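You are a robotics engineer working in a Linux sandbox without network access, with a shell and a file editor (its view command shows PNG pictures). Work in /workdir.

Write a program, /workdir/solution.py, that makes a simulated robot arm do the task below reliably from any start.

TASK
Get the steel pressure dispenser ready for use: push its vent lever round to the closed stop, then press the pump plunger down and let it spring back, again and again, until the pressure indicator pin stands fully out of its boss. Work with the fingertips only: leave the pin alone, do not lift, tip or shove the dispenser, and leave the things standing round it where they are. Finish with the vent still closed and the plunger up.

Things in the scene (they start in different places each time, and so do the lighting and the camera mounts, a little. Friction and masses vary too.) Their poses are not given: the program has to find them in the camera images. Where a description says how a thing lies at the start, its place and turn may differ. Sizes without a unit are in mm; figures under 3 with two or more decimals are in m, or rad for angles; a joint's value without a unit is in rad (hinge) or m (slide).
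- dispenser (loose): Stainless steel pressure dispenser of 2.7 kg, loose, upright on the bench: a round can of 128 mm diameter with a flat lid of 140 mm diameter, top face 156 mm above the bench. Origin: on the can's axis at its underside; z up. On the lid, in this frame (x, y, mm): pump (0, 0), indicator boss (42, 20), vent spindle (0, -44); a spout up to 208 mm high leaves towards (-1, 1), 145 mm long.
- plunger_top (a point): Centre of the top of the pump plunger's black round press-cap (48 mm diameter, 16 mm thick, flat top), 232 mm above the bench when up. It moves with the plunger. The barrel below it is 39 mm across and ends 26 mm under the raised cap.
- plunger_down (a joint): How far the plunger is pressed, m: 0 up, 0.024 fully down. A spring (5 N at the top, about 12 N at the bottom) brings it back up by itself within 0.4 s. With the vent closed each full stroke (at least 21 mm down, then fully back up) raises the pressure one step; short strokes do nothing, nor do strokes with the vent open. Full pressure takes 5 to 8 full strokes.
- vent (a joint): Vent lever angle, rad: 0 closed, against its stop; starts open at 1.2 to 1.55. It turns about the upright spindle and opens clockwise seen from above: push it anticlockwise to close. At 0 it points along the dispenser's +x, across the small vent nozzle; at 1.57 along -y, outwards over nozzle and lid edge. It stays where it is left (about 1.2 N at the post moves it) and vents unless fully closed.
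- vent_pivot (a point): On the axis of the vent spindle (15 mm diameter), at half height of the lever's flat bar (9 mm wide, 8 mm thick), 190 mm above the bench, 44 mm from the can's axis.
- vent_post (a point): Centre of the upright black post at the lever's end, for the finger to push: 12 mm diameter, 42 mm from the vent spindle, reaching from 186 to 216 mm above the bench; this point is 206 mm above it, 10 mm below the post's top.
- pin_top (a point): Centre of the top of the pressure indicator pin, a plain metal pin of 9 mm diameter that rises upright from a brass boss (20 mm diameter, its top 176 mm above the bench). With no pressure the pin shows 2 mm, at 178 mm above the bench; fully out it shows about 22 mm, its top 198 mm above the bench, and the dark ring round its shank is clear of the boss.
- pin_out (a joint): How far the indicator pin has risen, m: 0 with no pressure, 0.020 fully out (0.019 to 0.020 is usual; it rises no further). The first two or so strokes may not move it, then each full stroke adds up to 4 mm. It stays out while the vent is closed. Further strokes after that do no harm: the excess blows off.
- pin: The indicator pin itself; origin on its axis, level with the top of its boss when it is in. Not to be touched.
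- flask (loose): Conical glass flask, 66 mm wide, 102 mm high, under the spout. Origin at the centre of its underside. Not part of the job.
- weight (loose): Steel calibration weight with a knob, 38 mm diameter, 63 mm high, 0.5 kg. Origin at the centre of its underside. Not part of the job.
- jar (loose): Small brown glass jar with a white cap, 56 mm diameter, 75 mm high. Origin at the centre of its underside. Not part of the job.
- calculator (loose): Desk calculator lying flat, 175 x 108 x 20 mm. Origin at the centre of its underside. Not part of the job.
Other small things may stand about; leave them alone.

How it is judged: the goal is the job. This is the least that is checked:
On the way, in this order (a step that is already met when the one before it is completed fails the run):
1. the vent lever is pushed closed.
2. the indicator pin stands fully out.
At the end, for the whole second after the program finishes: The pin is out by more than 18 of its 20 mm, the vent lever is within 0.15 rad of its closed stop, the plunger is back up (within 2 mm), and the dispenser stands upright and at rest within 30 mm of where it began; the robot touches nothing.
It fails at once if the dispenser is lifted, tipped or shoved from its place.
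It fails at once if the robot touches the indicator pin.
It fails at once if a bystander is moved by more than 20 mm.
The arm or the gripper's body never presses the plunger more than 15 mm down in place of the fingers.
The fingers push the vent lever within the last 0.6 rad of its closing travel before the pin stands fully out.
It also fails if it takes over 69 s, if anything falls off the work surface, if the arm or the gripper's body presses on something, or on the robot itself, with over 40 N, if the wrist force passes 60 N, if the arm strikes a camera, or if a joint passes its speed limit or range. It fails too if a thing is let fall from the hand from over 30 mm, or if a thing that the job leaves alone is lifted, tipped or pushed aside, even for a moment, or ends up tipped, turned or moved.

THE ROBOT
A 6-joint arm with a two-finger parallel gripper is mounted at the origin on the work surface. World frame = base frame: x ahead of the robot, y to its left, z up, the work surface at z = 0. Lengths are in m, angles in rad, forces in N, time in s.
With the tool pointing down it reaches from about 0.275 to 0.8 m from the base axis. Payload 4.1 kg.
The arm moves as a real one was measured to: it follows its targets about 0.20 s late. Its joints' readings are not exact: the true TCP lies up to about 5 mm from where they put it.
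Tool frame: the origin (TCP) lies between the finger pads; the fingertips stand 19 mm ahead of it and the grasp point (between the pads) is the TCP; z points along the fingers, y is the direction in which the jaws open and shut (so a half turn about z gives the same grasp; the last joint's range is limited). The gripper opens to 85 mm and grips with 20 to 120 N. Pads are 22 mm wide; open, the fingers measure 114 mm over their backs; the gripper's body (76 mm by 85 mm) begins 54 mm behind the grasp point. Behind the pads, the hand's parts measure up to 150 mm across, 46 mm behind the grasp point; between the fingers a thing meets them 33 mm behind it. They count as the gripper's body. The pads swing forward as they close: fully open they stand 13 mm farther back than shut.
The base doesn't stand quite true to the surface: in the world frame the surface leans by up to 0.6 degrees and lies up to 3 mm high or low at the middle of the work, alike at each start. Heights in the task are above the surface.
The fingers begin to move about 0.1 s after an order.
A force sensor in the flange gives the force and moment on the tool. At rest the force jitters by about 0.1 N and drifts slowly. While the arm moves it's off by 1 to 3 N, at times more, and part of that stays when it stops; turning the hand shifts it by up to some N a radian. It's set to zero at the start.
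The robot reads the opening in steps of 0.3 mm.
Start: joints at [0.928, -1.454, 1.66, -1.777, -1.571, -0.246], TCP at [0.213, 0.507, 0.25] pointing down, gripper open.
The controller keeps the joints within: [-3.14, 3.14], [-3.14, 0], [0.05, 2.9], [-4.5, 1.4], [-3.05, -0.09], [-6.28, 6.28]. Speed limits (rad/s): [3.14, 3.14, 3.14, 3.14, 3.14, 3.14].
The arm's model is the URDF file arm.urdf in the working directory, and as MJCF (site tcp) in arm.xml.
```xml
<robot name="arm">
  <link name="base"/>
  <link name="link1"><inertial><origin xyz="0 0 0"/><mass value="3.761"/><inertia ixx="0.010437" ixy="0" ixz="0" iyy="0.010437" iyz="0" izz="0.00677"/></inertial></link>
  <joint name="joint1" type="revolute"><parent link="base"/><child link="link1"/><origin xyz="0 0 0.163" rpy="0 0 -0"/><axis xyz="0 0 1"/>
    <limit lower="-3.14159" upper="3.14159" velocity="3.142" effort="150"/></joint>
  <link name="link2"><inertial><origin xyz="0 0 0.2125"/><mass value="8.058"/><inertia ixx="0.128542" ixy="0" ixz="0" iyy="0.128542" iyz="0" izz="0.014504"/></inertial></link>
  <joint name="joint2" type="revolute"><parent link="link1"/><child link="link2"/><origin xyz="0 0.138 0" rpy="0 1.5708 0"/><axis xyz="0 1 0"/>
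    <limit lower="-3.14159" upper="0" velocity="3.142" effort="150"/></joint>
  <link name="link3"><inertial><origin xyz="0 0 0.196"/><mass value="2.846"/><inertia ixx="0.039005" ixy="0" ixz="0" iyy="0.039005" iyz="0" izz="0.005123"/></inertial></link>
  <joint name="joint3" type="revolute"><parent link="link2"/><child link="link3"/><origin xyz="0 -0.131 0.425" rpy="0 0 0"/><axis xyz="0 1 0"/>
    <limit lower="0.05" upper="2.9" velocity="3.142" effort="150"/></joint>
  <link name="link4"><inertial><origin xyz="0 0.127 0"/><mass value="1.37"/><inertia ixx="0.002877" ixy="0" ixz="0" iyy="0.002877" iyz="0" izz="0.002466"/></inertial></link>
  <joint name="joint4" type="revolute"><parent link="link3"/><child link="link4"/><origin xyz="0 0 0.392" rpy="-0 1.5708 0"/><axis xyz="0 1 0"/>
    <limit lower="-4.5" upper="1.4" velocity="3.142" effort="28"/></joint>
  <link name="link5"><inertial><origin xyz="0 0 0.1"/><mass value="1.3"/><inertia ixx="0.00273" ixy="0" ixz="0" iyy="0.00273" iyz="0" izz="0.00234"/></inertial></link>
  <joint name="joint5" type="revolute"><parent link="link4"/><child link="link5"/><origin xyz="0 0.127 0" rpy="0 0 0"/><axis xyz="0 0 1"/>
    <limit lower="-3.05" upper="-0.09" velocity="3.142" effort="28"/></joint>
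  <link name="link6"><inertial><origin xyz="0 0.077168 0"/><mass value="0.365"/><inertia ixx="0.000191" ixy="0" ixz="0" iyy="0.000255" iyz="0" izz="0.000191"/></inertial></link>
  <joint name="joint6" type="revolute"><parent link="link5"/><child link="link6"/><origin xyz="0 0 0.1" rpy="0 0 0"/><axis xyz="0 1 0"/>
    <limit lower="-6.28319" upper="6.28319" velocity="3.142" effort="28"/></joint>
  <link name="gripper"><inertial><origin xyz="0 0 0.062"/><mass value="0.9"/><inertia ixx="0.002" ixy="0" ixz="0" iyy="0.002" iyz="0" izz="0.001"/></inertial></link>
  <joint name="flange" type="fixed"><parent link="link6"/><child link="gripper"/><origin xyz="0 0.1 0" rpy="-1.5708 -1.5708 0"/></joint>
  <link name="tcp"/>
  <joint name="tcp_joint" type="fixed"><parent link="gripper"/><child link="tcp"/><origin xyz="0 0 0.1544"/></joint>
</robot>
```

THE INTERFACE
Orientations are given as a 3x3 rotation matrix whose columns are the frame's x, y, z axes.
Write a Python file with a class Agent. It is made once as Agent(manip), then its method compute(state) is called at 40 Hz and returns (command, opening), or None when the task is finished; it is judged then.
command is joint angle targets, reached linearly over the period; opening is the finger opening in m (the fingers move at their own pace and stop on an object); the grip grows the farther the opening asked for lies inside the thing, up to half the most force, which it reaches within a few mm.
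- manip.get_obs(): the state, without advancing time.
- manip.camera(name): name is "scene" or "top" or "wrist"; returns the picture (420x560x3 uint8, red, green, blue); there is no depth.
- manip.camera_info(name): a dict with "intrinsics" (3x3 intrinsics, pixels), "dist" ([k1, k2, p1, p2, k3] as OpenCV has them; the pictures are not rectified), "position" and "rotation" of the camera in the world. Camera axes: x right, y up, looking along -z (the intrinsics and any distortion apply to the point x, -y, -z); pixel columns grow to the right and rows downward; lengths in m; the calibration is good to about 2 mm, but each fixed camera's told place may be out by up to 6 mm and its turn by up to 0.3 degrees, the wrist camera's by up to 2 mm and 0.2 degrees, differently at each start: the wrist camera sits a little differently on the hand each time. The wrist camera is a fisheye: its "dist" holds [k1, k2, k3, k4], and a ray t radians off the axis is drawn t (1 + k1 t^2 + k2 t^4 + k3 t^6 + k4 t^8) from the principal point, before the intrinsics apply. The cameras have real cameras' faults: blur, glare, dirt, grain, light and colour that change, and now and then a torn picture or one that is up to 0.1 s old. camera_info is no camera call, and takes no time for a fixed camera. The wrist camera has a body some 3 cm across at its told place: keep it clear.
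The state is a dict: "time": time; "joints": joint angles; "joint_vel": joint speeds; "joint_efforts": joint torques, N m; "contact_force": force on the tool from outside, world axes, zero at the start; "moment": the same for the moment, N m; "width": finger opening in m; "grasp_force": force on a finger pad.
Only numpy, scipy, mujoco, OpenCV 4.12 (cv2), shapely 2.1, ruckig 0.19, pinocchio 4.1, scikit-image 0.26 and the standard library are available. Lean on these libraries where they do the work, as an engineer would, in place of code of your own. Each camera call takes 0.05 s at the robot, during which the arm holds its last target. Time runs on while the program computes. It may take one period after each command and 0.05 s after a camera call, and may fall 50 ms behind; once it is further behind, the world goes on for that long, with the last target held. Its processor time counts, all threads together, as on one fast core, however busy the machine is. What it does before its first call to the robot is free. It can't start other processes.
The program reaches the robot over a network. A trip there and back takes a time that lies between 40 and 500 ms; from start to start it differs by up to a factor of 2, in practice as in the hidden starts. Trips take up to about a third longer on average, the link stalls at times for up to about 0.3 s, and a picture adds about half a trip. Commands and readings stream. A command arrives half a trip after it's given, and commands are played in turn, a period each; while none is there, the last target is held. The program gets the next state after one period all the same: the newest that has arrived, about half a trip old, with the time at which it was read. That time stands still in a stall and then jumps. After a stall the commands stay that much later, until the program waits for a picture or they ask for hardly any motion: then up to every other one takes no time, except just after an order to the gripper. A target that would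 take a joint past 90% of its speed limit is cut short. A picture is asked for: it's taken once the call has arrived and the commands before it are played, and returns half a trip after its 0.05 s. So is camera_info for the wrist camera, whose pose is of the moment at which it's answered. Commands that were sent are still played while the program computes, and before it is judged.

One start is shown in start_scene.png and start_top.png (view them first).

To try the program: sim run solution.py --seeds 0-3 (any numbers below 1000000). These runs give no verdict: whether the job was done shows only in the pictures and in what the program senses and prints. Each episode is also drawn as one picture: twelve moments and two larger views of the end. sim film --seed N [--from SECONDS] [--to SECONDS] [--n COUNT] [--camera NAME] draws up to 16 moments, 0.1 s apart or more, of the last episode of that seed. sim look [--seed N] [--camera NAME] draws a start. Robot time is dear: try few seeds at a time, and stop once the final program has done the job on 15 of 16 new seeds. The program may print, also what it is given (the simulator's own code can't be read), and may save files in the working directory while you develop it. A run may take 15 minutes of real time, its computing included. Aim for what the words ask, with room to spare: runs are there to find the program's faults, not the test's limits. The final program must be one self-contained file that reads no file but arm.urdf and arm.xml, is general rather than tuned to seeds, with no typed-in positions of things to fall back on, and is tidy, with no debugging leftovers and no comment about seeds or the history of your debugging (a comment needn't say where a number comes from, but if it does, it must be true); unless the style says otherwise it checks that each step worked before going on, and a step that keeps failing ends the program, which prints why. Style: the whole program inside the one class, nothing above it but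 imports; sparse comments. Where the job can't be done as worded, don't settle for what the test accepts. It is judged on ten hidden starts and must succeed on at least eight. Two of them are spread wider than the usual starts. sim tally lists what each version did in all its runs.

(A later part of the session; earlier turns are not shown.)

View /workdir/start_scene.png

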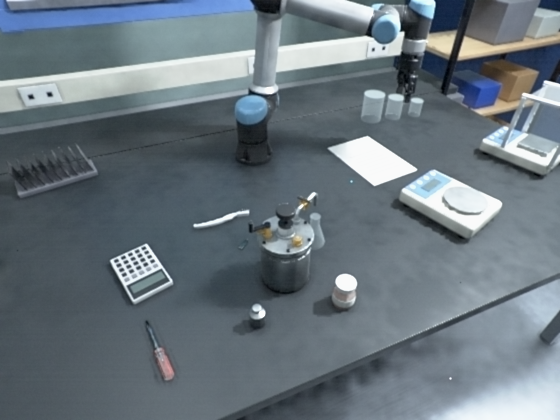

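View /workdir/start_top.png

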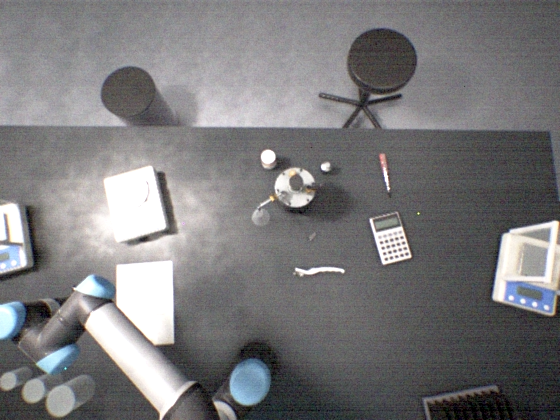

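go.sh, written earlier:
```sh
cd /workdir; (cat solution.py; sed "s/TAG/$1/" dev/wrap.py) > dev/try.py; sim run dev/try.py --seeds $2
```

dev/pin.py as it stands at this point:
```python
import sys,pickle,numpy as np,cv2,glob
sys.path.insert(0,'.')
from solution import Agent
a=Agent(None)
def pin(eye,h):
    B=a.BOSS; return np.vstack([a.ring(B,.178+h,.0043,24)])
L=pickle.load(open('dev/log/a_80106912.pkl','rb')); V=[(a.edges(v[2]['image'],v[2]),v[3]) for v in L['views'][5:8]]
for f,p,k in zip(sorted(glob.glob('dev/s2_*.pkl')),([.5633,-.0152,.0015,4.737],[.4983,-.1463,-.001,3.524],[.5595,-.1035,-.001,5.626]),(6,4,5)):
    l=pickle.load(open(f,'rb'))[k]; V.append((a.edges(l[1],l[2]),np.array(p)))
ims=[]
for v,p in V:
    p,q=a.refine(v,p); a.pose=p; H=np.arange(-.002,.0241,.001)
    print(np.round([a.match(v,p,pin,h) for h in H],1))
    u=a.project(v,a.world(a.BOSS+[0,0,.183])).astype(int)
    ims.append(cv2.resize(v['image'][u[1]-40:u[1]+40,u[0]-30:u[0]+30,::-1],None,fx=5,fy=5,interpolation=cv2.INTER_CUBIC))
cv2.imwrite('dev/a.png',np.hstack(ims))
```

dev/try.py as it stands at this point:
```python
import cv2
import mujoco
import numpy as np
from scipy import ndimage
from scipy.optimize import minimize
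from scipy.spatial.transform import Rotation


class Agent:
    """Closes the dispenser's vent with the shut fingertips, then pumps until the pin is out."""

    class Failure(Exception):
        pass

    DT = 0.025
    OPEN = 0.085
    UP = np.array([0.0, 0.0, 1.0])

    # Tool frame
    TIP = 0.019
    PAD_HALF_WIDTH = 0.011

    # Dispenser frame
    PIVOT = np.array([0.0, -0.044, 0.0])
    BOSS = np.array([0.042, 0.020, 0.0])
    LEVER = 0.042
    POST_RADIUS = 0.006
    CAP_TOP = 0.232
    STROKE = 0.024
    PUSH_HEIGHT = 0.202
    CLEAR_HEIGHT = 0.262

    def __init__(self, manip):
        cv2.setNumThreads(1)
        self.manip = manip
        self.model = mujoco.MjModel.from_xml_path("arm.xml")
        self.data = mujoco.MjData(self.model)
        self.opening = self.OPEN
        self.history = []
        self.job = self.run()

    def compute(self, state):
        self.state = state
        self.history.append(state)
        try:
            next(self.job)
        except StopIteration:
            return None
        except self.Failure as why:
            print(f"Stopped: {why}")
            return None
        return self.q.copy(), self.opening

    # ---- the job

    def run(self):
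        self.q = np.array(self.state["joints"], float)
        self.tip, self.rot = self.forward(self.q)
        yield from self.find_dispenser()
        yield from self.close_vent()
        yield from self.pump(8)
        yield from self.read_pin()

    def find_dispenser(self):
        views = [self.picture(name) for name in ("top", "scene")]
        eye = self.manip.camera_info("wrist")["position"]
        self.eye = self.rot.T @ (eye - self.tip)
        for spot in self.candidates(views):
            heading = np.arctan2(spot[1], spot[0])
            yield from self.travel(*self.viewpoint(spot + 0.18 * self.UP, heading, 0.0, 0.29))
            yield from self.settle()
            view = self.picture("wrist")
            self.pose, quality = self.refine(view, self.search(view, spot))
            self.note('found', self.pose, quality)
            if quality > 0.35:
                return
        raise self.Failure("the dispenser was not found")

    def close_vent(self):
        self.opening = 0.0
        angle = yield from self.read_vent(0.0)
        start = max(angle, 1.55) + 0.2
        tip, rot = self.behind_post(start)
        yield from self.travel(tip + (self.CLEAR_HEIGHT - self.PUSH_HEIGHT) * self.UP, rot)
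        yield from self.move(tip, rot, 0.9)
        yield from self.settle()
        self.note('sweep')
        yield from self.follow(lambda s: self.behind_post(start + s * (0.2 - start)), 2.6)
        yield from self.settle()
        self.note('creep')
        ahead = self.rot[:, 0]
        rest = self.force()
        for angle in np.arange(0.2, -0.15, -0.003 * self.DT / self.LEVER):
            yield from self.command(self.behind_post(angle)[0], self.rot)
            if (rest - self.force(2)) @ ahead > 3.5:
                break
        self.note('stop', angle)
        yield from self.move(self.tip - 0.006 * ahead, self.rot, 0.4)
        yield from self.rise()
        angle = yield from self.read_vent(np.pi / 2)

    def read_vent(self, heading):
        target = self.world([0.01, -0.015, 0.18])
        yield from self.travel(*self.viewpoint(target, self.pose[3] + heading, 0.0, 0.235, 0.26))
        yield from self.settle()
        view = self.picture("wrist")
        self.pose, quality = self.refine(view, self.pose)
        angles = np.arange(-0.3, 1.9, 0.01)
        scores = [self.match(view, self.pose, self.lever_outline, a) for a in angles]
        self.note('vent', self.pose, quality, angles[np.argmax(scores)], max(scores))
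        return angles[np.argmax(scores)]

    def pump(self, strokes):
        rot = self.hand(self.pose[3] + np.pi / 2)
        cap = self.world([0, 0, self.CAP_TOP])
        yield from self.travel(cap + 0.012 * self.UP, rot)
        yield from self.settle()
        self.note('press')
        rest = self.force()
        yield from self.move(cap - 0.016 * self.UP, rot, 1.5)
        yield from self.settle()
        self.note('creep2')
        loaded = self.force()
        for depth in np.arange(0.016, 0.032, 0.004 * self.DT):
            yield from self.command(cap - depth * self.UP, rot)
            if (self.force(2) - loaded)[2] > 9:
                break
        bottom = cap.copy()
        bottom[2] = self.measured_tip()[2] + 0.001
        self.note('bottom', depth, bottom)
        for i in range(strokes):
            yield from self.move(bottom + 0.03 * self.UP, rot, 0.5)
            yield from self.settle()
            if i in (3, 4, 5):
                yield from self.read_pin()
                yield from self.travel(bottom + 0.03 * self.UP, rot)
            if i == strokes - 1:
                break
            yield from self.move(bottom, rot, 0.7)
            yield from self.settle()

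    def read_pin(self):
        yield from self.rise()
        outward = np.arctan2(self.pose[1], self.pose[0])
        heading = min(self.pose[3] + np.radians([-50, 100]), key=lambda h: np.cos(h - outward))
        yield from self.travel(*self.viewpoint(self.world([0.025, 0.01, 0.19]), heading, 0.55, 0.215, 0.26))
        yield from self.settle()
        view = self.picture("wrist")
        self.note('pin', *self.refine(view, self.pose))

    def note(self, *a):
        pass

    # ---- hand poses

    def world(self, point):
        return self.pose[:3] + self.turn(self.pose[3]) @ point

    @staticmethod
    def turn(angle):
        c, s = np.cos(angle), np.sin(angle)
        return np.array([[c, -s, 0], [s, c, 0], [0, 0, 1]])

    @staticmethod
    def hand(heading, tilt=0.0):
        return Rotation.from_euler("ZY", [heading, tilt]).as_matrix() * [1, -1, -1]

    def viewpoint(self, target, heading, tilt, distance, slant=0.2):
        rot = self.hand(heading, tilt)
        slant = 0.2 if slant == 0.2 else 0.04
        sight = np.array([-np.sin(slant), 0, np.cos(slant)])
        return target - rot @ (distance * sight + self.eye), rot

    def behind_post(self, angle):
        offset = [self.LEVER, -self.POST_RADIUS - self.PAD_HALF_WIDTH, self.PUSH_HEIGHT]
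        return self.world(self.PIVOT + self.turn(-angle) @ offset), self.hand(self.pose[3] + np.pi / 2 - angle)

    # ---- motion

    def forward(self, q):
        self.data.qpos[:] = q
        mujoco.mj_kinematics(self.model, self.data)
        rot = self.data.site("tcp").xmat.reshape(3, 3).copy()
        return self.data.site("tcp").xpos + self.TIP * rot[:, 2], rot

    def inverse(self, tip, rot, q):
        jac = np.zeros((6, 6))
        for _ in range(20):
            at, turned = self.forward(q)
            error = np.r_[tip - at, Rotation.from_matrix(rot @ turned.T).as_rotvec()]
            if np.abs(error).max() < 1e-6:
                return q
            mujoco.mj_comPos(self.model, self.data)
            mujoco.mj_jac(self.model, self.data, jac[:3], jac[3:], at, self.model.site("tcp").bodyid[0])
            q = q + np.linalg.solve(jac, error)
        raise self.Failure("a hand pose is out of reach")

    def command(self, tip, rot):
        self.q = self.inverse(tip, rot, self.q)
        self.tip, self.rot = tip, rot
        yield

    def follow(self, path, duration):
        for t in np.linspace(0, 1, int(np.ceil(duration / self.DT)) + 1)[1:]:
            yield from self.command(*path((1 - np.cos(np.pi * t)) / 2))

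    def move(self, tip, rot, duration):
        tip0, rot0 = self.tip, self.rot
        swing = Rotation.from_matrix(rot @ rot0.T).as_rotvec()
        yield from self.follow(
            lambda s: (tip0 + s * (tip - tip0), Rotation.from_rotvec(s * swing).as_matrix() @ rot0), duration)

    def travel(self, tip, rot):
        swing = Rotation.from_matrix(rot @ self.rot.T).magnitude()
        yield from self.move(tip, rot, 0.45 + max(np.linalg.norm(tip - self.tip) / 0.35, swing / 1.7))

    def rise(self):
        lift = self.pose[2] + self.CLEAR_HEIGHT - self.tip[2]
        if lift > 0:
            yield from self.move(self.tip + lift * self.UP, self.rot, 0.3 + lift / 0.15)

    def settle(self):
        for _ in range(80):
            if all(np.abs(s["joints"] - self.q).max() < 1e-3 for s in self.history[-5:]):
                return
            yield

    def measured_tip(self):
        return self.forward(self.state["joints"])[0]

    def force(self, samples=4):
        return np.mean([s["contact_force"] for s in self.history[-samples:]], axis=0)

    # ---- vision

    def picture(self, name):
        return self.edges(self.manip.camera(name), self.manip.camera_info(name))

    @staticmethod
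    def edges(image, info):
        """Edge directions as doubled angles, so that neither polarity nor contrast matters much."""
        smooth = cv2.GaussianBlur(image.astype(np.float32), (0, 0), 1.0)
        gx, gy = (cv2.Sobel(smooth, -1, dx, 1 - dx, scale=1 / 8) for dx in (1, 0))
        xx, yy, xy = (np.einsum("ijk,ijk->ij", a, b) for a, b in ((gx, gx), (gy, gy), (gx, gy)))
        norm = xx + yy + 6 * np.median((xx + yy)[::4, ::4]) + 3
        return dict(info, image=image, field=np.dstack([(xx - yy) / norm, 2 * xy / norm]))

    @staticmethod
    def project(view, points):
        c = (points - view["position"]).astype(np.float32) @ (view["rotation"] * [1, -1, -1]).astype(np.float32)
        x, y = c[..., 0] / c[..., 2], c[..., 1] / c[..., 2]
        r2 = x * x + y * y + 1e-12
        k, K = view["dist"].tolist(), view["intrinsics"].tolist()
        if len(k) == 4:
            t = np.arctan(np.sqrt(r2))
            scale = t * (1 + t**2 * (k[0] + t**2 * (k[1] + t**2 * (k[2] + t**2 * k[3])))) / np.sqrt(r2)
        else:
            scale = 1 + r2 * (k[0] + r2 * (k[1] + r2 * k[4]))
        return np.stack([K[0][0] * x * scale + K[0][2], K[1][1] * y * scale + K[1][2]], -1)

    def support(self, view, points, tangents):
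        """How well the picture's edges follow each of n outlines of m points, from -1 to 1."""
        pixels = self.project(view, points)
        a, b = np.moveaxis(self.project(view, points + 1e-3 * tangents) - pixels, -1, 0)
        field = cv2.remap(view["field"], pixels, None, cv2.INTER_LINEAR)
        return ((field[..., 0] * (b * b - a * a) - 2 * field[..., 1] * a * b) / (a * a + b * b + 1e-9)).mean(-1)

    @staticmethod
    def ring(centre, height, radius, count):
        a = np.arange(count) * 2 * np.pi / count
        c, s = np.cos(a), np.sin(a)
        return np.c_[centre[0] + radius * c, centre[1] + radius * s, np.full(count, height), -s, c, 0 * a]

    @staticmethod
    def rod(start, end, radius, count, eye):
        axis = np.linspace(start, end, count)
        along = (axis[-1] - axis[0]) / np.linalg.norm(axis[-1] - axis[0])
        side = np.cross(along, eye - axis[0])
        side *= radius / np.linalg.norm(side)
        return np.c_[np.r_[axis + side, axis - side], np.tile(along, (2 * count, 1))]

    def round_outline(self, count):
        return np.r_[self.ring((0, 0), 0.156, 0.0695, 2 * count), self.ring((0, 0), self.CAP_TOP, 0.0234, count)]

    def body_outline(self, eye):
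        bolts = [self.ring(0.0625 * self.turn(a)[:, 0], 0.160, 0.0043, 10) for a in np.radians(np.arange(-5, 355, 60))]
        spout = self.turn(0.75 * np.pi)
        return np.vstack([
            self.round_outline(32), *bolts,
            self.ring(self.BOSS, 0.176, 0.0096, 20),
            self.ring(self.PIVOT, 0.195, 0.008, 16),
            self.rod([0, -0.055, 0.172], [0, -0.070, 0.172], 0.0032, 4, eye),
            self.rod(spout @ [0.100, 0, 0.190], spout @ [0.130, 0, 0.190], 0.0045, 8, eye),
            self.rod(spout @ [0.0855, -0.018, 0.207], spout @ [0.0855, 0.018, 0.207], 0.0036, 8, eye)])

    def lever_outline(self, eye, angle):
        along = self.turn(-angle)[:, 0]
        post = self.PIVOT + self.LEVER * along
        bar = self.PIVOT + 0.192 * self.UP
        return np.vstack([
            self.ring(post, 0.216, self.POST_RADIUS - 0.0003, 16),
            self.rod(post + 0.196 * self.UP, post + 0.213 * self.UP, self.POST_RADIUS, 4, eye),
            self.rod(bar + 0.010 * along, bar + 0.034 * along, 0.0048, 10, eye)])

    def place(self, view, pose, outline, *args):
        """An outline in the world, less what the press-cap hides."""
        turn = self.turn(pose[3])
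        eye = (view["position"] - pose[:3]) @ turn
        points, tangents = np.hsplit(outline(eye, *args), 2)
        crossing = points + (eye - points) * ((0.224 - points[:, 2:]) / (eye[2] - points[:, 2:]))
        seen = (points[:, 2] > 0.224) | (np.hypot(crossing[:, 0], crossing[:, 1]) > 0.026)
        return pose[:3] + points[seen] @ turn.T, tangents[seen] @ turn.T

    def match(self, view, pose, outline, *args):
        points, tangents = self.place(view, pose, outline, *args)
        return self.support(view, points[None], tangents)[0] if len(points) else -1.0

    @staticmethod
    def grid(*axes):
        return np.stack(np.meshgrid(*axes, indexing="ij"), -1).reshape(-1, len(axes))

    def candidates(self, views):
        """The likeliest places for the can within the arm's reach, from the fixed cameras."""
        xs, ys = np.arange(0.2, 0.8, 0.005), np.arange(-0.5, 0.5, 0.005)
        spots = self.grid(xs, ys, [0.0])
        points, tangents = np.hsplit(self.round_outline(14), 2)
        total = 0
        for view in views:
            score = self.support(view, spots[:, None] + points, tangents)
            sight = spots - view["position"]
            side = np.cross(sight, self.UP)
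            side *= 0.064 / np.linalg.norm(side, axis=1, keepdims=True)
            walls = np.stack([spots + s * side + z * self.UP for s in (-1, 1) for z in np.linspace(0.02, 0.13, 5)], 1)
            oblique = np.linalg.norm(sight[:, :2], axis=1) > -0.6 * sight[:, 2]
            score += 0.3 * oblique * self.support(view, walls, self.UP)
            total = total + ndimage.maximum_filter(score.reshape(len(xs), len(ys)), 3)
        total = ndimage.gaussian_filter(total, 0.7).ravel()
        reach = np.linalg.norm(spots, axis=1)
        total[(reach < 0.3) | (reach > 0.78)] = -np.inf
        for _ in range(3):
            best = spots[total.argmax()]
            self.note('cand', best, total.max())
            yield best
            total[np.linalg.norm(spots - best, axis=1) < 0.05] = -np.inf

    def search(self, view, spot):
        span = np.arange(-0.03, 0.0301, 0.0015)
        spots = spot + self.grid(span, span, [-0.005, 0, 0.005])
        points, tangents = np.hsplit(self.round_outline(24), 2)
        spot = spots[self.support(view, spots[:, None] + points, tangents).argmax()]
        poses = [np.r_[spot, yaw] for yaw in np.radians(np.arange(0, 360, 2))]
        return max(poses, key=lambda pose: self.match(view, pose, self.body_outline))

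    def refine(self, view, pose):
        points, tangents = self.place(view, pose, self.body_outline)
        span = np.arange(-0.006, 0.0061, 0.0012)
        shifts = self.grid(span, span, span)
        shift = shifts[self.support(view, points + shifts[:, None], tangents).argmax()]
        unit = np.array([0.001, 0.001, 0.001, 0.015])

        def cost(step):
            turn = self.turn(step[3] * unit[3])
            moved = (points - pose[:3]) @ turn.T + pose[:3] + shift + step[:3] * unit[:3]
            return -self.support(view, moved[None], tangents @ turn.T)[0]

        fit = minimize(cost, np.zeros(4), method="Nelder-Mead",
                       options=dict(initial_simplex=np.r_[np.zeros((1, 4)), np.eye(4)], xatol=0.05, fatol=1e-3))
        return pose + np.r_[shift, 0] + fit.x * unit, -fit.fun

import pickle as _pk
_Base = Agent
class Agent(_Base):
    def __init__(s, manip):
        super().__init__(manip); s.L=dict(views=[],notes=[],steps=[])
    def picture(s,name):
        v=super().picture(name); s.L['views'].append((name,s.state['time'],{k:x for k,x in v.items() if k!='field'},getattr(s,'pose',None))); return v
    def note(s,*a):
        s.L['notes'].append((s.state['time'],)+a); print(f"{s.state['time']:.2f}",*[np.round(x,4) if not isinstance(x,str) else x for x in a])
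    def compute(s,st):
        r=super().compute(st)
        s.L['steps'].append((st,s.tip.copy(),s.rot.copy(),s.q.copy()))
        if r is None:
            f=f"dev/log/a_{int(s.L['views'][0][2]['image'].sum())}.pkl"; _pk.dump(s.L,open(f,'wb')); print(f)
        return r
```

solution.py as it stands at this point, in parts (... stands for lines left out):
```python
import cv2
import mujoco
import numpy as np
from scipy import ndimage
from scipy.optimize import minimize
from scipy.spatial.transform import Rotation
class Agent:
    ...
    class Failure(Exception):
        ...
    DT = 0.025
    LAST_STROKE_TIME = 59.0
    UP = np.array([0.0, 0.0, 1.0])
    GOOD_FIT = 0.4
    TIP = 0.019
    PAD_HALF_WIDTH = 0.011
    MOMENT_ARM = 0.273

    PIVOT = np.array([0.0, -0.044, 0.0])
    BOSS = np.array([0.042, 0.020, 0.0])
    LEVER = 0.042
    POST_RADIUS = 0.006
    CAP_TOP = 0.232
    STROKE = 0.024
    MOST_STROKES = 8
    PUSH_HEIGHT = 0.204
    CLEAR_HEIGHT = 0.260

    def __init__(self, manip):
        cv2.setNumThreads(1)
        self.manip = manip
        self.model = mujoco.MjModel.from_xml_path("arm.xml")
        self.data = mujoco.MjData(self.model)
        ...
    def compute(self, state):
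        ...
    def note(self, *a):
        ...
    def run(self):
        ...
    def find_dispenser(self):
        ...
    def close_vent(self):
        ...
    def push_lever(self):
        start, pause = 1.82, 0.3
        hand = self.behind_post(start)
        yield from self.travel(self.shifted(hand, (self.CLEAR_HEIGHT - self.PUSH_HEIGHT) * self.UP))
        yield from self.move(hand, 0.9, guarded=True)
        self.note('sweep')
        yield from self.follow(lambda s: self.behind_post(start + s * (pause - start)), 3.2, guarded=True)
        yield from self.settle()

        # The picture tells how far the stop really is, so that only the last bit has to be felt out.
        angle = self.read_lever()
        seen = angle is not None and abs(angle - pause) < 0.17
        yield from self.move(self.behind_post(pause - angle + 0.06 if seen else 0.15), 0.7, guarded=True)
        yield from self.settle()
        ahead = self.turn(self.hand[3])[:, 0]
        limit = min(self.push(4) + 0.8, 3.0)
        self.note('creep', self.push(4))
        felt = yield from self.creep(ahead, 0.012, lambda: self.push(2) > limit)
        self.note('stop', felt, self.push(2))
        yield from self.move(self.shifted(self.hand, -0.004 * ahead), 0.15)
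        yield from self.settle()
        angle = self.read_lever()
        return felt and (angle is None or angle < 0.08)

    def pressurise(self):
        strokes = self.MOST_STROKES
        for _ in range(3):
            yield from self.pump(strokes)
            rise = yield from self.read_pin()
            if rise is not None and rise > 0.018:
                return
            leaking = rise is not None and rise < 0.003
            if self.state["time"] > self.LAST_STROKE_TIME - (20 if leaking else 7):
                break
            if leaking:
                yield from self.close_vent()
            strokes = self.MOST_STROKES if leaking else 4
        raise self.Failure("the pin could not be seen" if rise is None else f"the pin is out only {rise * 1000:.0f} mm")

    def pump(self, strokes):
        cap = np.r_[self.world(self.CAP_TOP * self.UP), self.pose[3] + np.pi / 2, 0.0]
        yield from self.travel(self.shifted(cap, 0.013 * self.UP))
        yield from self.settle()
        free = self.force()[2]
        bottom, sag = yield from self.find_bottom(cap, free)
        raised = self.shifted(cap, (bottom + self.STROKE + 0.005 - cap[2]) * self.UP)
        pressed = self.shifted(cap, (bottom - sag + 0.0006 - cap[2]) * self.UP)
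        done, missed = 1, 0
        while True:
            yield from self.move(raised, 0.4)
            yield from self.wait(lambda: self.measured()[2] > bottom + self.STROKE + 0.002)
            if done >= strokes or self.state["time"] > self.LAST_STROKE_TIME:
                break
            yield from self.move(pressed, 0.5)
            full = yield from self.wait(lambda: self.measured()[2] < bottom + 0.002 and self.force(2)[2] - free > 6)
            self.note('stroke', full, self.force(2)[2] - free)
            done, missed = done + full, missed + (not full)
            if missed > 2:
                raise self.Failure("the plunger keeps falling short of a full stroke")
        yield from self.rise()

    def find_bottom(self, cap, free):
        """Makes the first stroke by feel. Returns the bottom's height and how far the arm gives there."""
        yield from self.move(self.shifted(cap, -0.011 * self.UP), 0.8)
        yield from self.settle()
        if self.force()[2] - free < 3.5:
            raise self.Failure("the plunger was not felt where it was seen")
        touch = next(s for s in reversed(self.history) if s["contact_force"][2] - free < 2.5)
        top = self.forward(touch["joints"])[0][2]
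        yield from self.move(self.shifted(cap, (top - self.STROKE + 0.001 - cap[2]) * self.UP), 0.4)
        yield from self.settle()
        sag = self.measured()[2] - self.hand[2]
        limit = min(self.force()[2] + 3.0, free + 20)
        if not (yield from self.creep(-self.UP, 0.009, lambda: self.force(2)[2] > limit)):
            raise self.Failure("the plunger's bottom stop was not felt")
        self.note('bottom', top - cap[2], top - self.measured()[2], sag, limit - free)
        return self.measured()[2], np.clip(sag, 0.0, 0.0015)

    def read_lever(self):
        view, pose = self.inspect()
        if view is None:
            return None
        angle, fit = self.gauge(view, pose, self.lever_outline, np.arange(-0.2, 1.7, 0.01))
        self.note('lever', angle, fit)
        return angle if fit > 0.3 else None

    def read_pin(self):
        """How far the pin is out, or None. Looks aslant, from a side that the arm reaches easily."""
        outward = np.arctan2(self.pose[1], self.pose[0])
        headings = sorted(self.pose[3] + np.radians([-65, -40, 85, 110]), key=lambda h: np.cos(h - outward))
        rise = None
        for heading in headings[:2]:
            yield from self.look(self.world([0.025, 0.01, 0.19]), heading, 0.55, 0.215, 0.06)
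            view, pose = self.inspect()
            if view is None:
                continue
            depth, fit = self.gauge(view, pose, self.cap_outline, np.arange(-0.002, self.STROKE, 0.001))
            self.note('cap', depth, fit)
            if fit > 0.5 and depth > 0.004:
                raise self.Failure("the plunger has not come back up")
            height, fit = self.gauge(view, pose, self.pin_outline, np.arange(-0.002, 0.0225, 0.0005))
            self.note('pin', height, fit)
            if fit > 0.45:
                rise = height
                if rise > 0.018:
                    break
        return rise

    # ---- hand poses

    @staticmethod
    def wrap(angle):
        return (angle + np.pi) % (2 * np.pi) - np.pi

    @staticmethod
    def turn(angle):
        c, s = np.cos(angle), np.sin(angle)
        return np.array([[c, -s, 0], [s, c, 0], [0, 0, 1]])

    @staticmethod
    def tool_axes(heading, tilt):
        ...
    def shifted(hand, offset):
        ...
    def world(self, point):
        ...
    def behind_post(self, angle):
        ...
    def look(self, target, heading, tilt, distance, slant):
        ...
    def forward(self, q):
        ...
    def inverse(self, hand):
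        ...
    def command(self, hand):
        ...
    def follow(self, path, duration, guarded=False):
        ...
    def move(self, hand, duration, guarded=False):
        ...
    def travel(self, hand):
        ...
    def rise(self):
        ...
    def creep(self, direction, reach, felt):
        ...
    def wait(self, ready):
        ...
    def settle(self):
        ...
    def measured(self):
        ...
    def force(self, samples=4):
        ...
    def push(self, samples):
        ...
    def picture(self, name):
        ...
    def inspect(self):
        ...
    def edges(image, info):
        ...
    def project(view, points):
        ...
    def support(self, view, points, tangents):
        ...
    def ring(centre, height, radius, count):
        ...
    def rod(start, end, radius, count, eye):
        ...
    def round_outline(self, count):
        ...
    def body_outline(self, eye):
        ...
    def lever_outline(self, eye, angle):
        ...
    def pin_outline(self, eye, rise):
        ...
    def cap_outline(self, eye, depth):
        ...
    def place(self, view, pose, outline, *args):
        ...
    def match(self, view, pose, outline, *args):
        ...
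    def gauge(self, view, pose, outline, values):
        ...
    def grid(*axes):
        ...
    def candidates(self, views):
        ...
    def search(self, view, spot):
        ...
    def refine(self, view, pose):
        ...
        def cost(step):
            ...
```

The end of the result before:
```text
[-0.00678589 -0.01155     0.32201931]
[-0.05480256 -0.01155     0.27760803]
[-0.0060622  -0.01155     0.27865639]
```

```bash
cd /workdir; bash dev/go.sh b 9-11
```

```text
seed 9: ran (41.27 s, 1.21 s of it while the program computed)
  peaks (forces smoothed over 0.04 s; joint_speed as a share of its limit): {'wrist_N': 18.28, 'joint_speed': 0.59}
  printed:
    0.00 cand [0.52, -0.125, 0.0] 1.4329
    3.84 first [0.5218, -0.1303, 0.0002, -2.1218] 0.8043
    6.68 second [0.5213, -0.1276, 0.0008, -2.1206] 0.7606
    8.70 sweep
    12.40 inspect [-0.0, -0.0006, 0.0005, 0.0047] 0.5676
    12.40 lever 0.36 0.288
    14.02 creep 0.9933
    18.19 stop 1.0 1.8759
    18.77 inspect [-0.0007, -0.0008, 0.0011, -0.0] 0.6268
    18.77 lever 0.0 0.4218
    24.89 bottom 0.0045 0.025 0.001 14.1653
    26.44 stroke 1.0 11.3755
    27.93 stroke 1.0 11.2563
    29.46 stroke 1.0 11.334
    30.97 stroke 1.0 11.4276
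    32.44 stroke 1.0 11.1366
    33.94 stroke 1.0 11.259
    35.42 stroke 1.0 10.9141
    39.57 inspect [0.0025, 0.0022, 0.0014, 0.0081] 0.5961
    39.57 cap 0.001 0.4732
    39.57 pin 0.019 0.8358
    Done: vent closed, pin out, plunger up.
    dev/log/b_131738137.pkl
seed 10: ran (38.93 s, 1.17 s of it while the program computed)
  peaks (forces smoothed over 0.04 s; joint_speed as a share of its limit): {'wrist_N': 17.48, 'joint_speed': 0.63}
  printed:
    0.00 cand [0.615, -0.03, 0.0] 1.6575
    3.92 first [0.6125, -0.0305, -0.0021, -2.6917] 0.7627
    7.42 second [0.6167, -0.0306, -0.0001, -2.6865] 0.7307
    9.46 sweep
    13.37 inspect [0.0008, 0.0011, 0.002, 0.0003] 0.6132
    13.37 lever 0.37 0.45
    15.07 creep 1.0351
    15.98 stop 1.0 2.006
    16.50 inspect [-0.0001, 0.0017, 0.0023, -0.0029] 0.554
    16.50 lever 0.0 0.3941
    22.46 bottom 0.0074 0.0246 0.0012 14.2605
    23.96 stroke 1.0 11.2834
    25.47 stroke 1.0 11.6881
    27.13 stroke 1.0 11.558
    28.83 stroke 1.0 11.6888
    30.38 stroke 1.0 11.4828
    31.89 stroke 1.0 11.5794
    33.52 stroke 1.0 11.6369
    37.23 inspect [0.0034, -0.0016, 0.0035, 0.0057] 0.6263
    37.23 cap 0.0 0.5991
    37.23 pin 0.019 0.761
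    Done: vent closed, pin out, plunger up.
    dev/log/b_79591085.pkl
seed 11: ran (57.08 s, 1.5 s of it while the program computed)
  peaks (forces smoothed over 0.04 s; joint_speed as a share of its limit): {'wrist_N': 17.02, 'joint_speed': 0.51}
  printed:
    0.00 cand [0.605, -0.115, 0.0] 1.561
    3.98 first [0.6087, -0.1123, -0.0007, -1.0955] 0.7851
    6.37 second [0.6083, -0.1099, -0.0, -1.1071] 0.7549
    8.35 sweep
    12.03 inspect [0.0004, -0.0021, 0.0015, 0.0006] 0.6437
    12.03 lever 0.36 0.5502
    13.68 creep 1.0595
    15.08 stop 1.0 2.0187
    15.78 inspect [0.0009, -0.0028, 0.001, -0.008] 0.5732
    15.78 lever 0.0 0.5084
    22.42 bottom 0.0071 0.0258 0.0012 13.7092
    23.90 stroke 1.0 11.521
    25.38 stroke 1.0 11.2846
    26.87 stroke 1.0 11.319
    28.38 stroke 1.0 11.5662
    29.82 stroke 1.0 11.1343
    31.27 stroke 1.0 10.9298
    32.74 stroke 1.0 11.0329
    36.83 inspect [0.0033, 0.0039, 0.0027, 0.0021] 0.5924
    36.83 cap 0.001 0.4692
    36.83 pin 0.0045 0.4919
    38.40 inspect [0.0015, 0.0035, 0.0026, 0.0001] 0.563
    38.40 cap 0.0 0.4455
    38.40 pin 0.005 0.5204
    45.10 bottom 0.0061 0.0249 0.0012 13.03
    46.66 stroke 1.0 10.8958
    48.15 stroke 1.0 9.9738
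    49.66 stroke 1.0 10.6297
    53.55 inspect [0.0033, 0.0041, 0.0026, 0.0021] 0.6025
    53.55 cap 0.001 0.4788
    53.55 pin 0.004 0.486
    55.42 inspect [0.0015, 0.0035, 0.0026, -0.0007] 0.5644
    55.42 cap 0.0 0.4549
    55.42 pin 0.0205 0.5632
    Done: vent closed, pin out, plunger up.
    dev/log/b_145753137.pkl
seed 9 drawn, picture: /workdir/pics/film_9_9.png
seed 10 drawn, picture: /workdir/pics/film_9_10.png
seed 11 drawn, picture: /workdir/pics/film_9_11.png
3 run
```

```bash
cd /workdir; cat > dev/show.py <<'E'
import sys,pickle,numpy as np,cv2,glob
sys.path.insert(0,'.')
from solution import Agent
a=Agent(None); rows=[]; pins=[]
for f in sys.argv[1:]:
    L=pickle.load(open(f,'rb')); r=[]
    for n,t,v,p in L['views']:
        if n!='wrist' or p is None: continue
        if v['rotation'][2,2]<.99 and abs(v['rotation'][2,2]-.966)<.003: r.append(v['image'][:330,100:460,::-1]); continue
        v=a.edges(v['image'],v); a.pose,q=a.refine(v,p)
        u=a.project(v,a.world(a.BOSS+[0,0,.183])).astype(int)
        pins.append(cv2.resize(v['image'][max(u[1]-40,0):u[1]+40,u[0]-30:u[0]+30,::-1],(240,320),interpolation=cv2.INTER_CUBIC))
    rows+=r[:2]
def tile(ims,n):
    ims=ims+[0*ims[0]]*(-len(ims)%n); return np.vstack([np.hstack(ims[i:i+n]) for i in range(0,len(ims),n)])
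cv2.imwrite('dev/a.png',cv2.resize(tile(rows,6 if len(rows)>6 else 3),None,fx=.9 if len(rows)>6 else 1.6,fy=.9 if len(rows)>6 else 1.6)); cv2.imwrite('dev/b.png',tile(pins,min(8,len(pins))))
E
python dev/show.py dev/log/b_*
```

View /workdir/dev/a.png

View /workdir/dev/b.png

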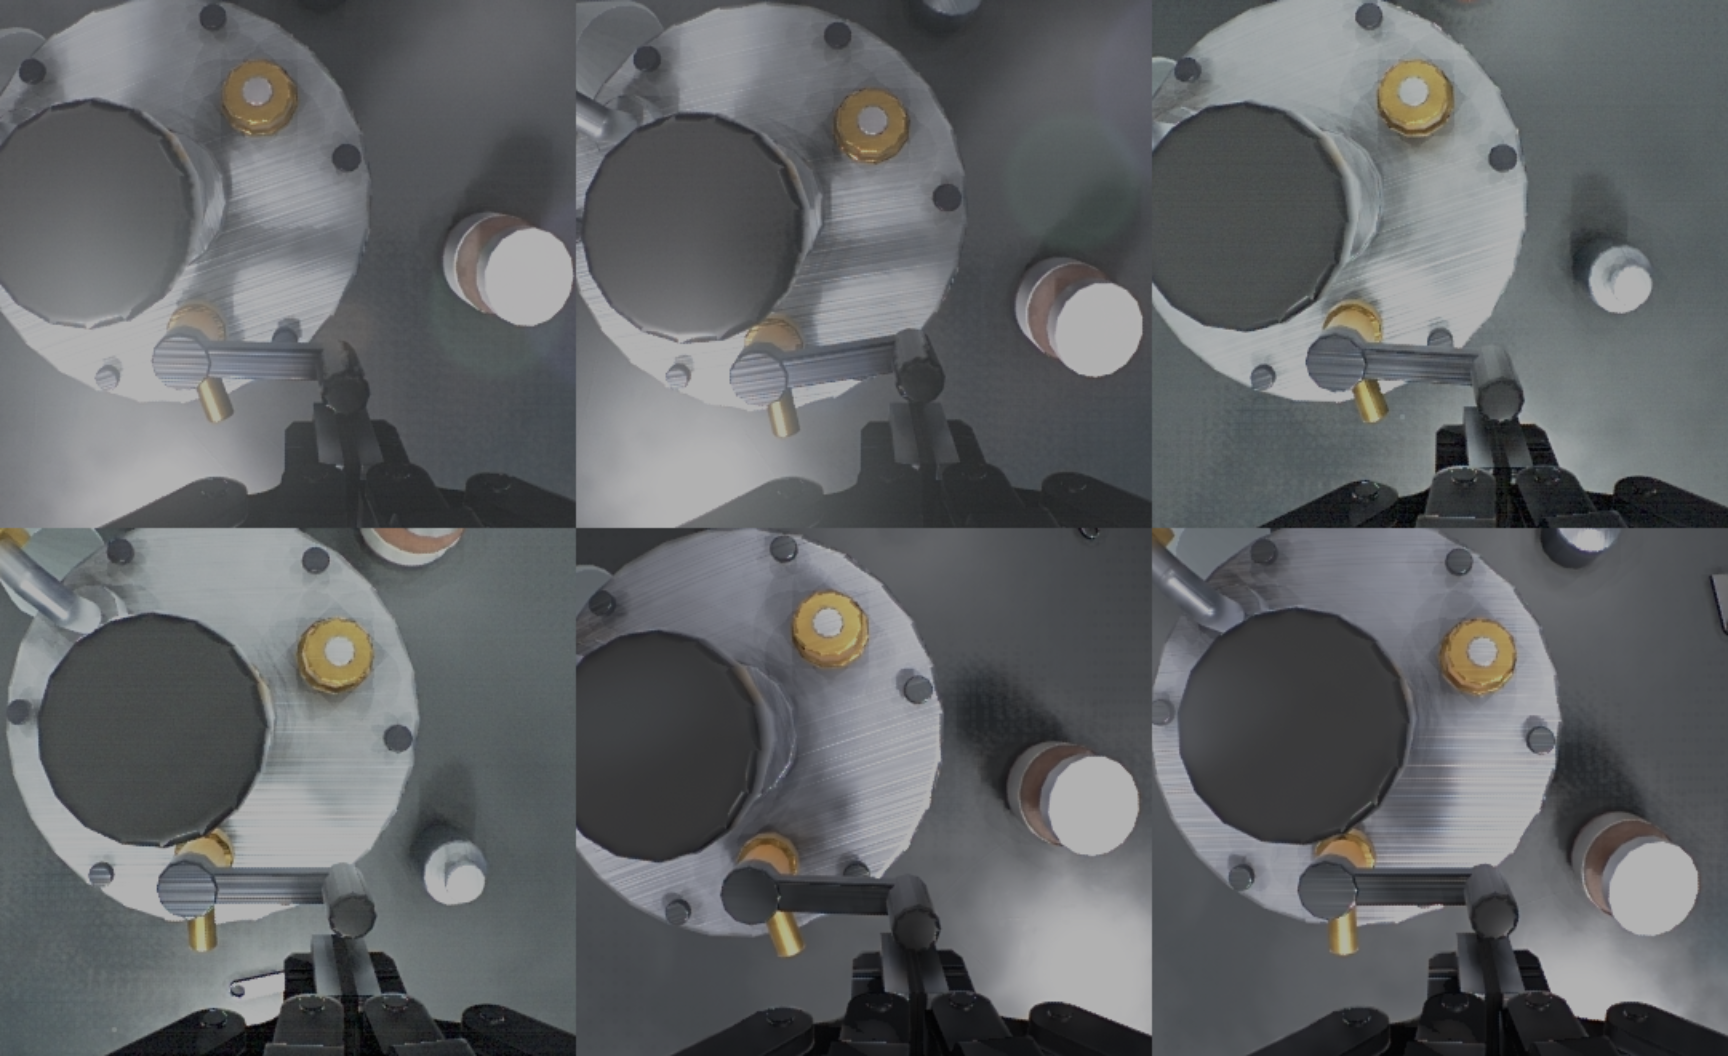

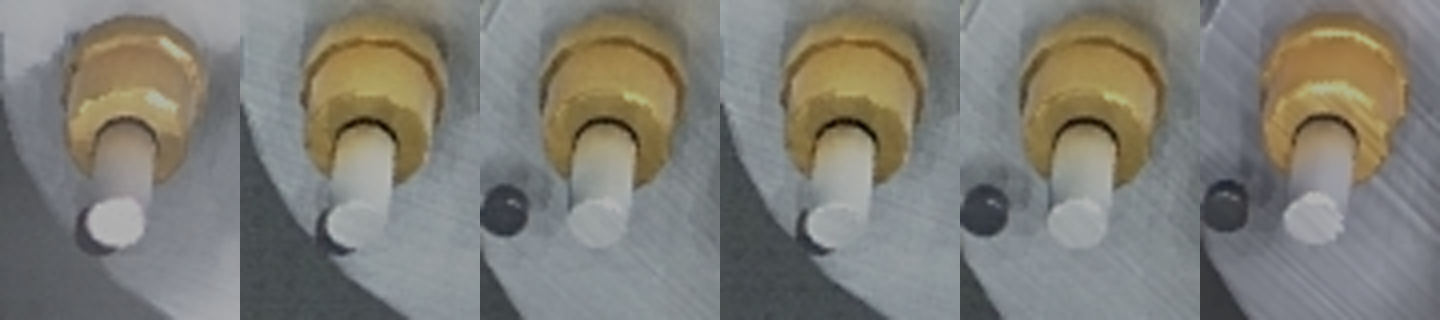

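```bash
cd /workdir; cat > dev/pin.py <<'E'
import sys,pickle,numpy as np,cv2,glob
sys.path.insert(0,'.')
from solution import Agent
np.set_printoptions(linewidth=220,suppress=True)
a=Agent(None); V=[]; W=[]
for f in sorted(glob.glob('dev/log/*.pkl')):
    for n,t,v,p in pickle.load(open(f,'rb'))['views']:
        if n!='wrist' or p is None: continue
        (W if abs(v['rotation'][2,2]-.966)<.003 else V).append((f[8:],a.edges(v['image'],v),p))
for f,p in zip(sorted(glob.glob('dev/s2_*.pkl')),([.5633,-.0152,.0015,4.737],[.4983,-.1463,-.001,3.524],[.5595,-.1035,-.001,5.626])):
    for l in pickle.load(open(f,'rb'))[5:]: V.append(('in',a.edges(l[1],l[2]),np.array(p)))
for n,v,p in V:
    p,q=a.refine(v,p); a.pose=p
    b=a.world(a.BOSS); d=v['position']-b; A=np.arctan2(d[1],d[0])+np.linspace(-.9,.9,13)
    Z=np.arange(.170,.1861,.0005)
    P=b+np.c_[np.cos(A),np.sin(A),0*A]*.0046+Z[:,None,None]*a.UP
    g=cv2.remap(cv2.cvtColor(v['image'],cv2.COLOR_RGB2GRAY).astype(np.float32),a.project(v,P),None,cv2.INTER_CUBIC).mean(1)
    dip=(1-g[6:-6]/np.minimum(g[:-12],g[12:]))
    H=np.arange(-.002,.0225,.0005); s=np.array([a.match(v,p,a.pin_outline,h) for h in H])
    print(n,round(q,2),'dip',dip.max().round(2),Z[6+dip.argmax()].round(4),np.round(a.gauge(v,p,a.pin_outline,H),4),'in',s[:9].max().round(2),'out',s[-9:].max().round(2),g[::2].astype(int))
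def lever2(eye,angle):
    s=a; along,across=s.turn(-angle).T[:2]; post=s.PIVOT+s.LEVER*along
    near=np.sign((eye-s.PIVOT)@across)*.0045*across
    E=[s.rod(s.PIVOT+o+.010*along,s.PIVOT+o+.034*along,0,6,eye) for o in (.194*s.UP-near,.186*s.UP+near)]
    return np.vstack([s.ring(post,.216,.0057,16),s.rod(post+.196*s.UP,post+.213*s.UP,.006,4,eye),*E])
for n,v,p in W:
    p,q=a.refine(v,p); A=np.arange(-.2,1.7,.01); r=[]
    for o in (a.lever_outline,lever2):
        s=np.array([a.match(v,p,o,x) for x in A]); g=a.gauge(v,p,o,A); r+=[*g,s[abs(A-g[0])>.15].max()]
    print(n,np.round(r,2))
E
python dev/pin.py
```

```text
a_80106912.pkl 0.64 dip 0.15 0.18 [0.0115 0.8299] in 0.44 out -0.08 [154 152 147 144 142 140 139 138 129 116 116 123 131 136 141 144 147]
a_80106912.pkl 0.64 dip 0.14 0.18 [0.016  0.8028] in 0.45 out 0.49 [152 153 148 145 143 141 139 139 133 120 117 122 129 135 140 144 146]
a_80106912.pkl 0.63 dip 0.49 0.1785 [0.0195 0.6857] in 0.49 out 0.74 [153 150 146 144 142 143 143 112  66  73 109 119 123 130 135 139 141]
a_80106912.pkl 0.63 dip 0.49 0.1785 [0.0195 0.693 ] in 0.47 out 0.74 [153 151 146 144 142 142 145 123  72  65 101 116 121 128 134 138 140]
b_131738137.pkl 0.6 dip 0.43 0.1775 [0.019  0.8358] in 0.46 out 0.88 [159 153 151 150 150 153 123  73  73 101 114 121 128 134 138 142 143]
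b_145753137.pkl 0.59 dip 0.73 0.178 [0.0045 0.4919] in 0.47 out 0.45 [141 121 114 112 110 110  99  53  30  88 130 137 146 154 159 163 165]
b_145753137.pkl 0.56 dip 0.71 0.1785 [0.005  0.5204] in 0.46 out 0.49 [140 128 115 112 110 108 110  95  45  39  95 123 132 141 148 152 156]
b_145753137.pkl 0.6 dip 0.78 0.178 [0.004 0.486] in 0.45 out 0.46 [140 119 111 107 106 106  97  54  23  68 119 132 141 151 156 161 164]
b_145753137.pkl 0.56 dip 0.75 0.1785 [0.0205 0.5632] in 0.45 out 0.63 [142 129 116 113 111 110 112  97  45  31  85 121 131 140 148 153 156]
b_79591085.pkl 0.63 dip 0.63 0.1775 [0.019 0.761] in 0.38 out 0.81 [161 150 142 137 136 140 119  61  49  93 117 124 131 138 143 147 148]
in 0.59 dip 0.13 0.176 [0.     0.7477] in 0.83 out 0.03 [129 147 162 156 140 134 136 128 129 155 159 151 145 138 130 117 109]
in 0.65 dip 0.23 0.1775 [-0.0005  0.8591] in 0.9 out 0.05 [144 155 141 140 135 136 136 109 119 161 167 160 160 151 146 143 130]
in 0.49 dip 0.01 0.183 [-0.002 -1.   ] in -1.0 out -1.0 [112 128 148 131 110  97  96  95  95  94  93  93  93  92  91  91  93]
in 0.62 dip 0.15 0.1745 [-0.002   0.7647] in 0.8 out 0.04 [115 117 100  91  92  92  87  98 139 134 115 111 111 112 113 107  91]
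in 0.63 dip 0.07 0.178 [0.001  0.8922] in 0.94 out 0.16 [152 155 159 157 153 151 151 148 141 153 175 176 175 174 172 167 162]
in 0.53 dip 0.07 0.176 [-0.0005  0.7236] in 0.78 out 0.24 [141 139 137 134 131 129 125 126 134 136 141 140 140 141 140 139 142]
a_80106912.pkl [1.37 0.49 0.13 1.38 0.53 0.12]
a_80106912.pkl [0.   0.42 0.16 0.   0.4  0.15]
b_131738137.pkl [0.36 0.29 0.18 0.44 0.28 0.18]
b_131738137.pkl [0.   0.42 0.18 0.01 0.43 0.17]
b_145753137.pkl [0.36 0.55 0.21 0.37 0.4  0.24]
b_145753137.pkl [0.   0.51 0.36 0.02 0.47 0.3 ]
b_79591085.pkl [0.37 0.45 0.15 0.43 0.32 0.18]
b_79591085.pkl [0.   0.39 0.29 0.   0.41 0.3 ]
```

```bash
cd /workdir; python - <<'E'
s=open('solution.py').read()
a=s.index("            view, pose = self.inspect()\n            if view is None:\n                continue\n            depth"); b=s.index("    # ---- hand poses")
s=s[:a]+'''            view, pose = self.inspect()
            if view is None:
                continue
            depth, fit = self.gauge(view, pose, self.cap_outline, np.arange(-0.002, 0.0025, 0.001))
            self.note('cap', depth, fit)
            if fit < 0.2:
                continue
            top, fit = self.gauge(view, pose, self.pin_outline, np.arange(-0.002, 0.0225, 0.0005))
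            self.note('pin', top, fit, self.ring_darkness(view, pose))
            if self.ring_darkness(view, pose) > 0.3 and not (fit > 0.65 and top < 0.003):
                return self.PIN_TRAVEL
            if fit > 0.6:
                rise = top
                if rise > 0.018:
                    break
        return rise

'''+s[b:]
s=s.replace('''    @staticmethod
    def grid''','''    def ring_darkness(self, view, pose):
        """The depth of a dark band across the pin's shank just above the boss, from 0 to 1."""
        boss = pose[:3] + self.turn(pose[3]) @ self.BOSS
        sight = view["position"] - boss
        facing = np.arctan2(sight[1], sight[0]) + np.linspace(-0.9, 0.9, 13)
        arc = boss + 0.0046 * np.c_[np.cos(facing), np.sin(facing), 0 * facing]
        pixels = self.project(view, arc + np.arange(0.174, 0.1831, 0.0005)[:, None, None] * self.UP)
        grey = cv2.cvtColor(view["image"], cv2.COLOR_RGB2GRAY)
        shade = cv2.remap(grey, pixels, None, cv2.INTER_CUBIC).mean(1) + 1
        return np.max(1 - shade[6:-6] / np.minimum(shade[:-12], shade[12:]))

    @staticmethod
    def grid''')
s=s.replace("    MOST_STROKES = 8\n","    PIN_TRAVEL = 0.020\n    MOST_STROKES = 8\n").replace("PUSH_HEIGHT = 0.204","PUSH_HEIGHT = 0.206").replace("CLEAR_HEIGHT = 0.260","CLEAR_HEIGHT = 0.262")
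s=s.replace("cap, 0.013 * self.UP","cap, 0.016 * self.UP").replace("cap, -0.011 * self.UP","cap, -0.009 * self.UP").replace("self.creep(ahead, 0.012","self.creep(ahead, 0.014").replace("fit > 0.3 else None","fit > 0.25 else None")
s=s.replace('"the pin could not be seen"','"the pin and the raised plunger could not be seen"')
open('solution.py','w').write(s)
E
cat > dev/reach.py <<'E'
import sys; sys.path.insert(0,'.')
import numpy as np
from solution import Agent
for r,az in ((.36,0),(.42,-.6),(.45,.6),(.66,-.4),(.70,0.4),(.73,0),(.76,0)):
  res=[];vm=0;q6=0
  for yaw in np.radians(np.arange(-200,161,30)):
    a=Agent(None); a.q=np.array([0.928,-1.454,1.66,-1.777,-1.571,-0.246]); tip,rot=a.forward(a.q); a.hand=np.r_[tip,np.arctan2(rot[1,0],rot[0,0]),0]; a.eye=np.array([.0644,-.01155,-.1422])
    a.settle=lambda:iter(()); a.force=lambda *x:np.zeros(3)
    a.pose=p=np.array([r*np.cos(az),r*np.sin(az),0,az+yaw]); U=a.UP
    H=sorted(p[3]+np.radians([-65,-40,85,110]),key=lambda h:np.cos(h-az))
    st=[lambda:a.look(p[:3]+.18*U,az,0,.29,.2),lambda:a.look(p[:3]+.18*U,p[3],0,.24,.04),lambda:a.travel(a.shifted(a.behind_post(1.82),.056*U)),lambda:a.move(a.behind_post(1.82),.9),lambda:a.follow(lambda s:a.behind_post(1.82-1.9*s),3),a.rise,lambda:a.travel(np.r_[a.world(.248*U),p[3]+1.57,0]),a.rise]+[lambda h=h:a.look(a.world([.025,.01,.19]),h,.55,.215,.06) for h in H[:2]]
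    out='.'; q=a.q
    for i,s in enumerate(st):
        try:
            for c,_ in s(): vm=max(vm,abs(c-q).max()*40); q=c; q6=max(q6,abs(q[5]))
        except a.Failure: out=str(i); break
    res.append(out)
  print(r,az,''.join(res),round(vm,2),round(q6,2))
E
python dev/reach.py
```

```text
0.36 0 ............. 3.25 5.25
0.42 -0.6 ............. 2.73 5.08
0.45 0.6 ............. 2.59 5.01
0.66 -0.4 ......9...... 3.79 4.72
0.7 0.4 ......9...... 3.67 4.69
0.73 0 ......9...... 4.9 4.66
0.76 0 .....89...22. 2.86 4.64
```

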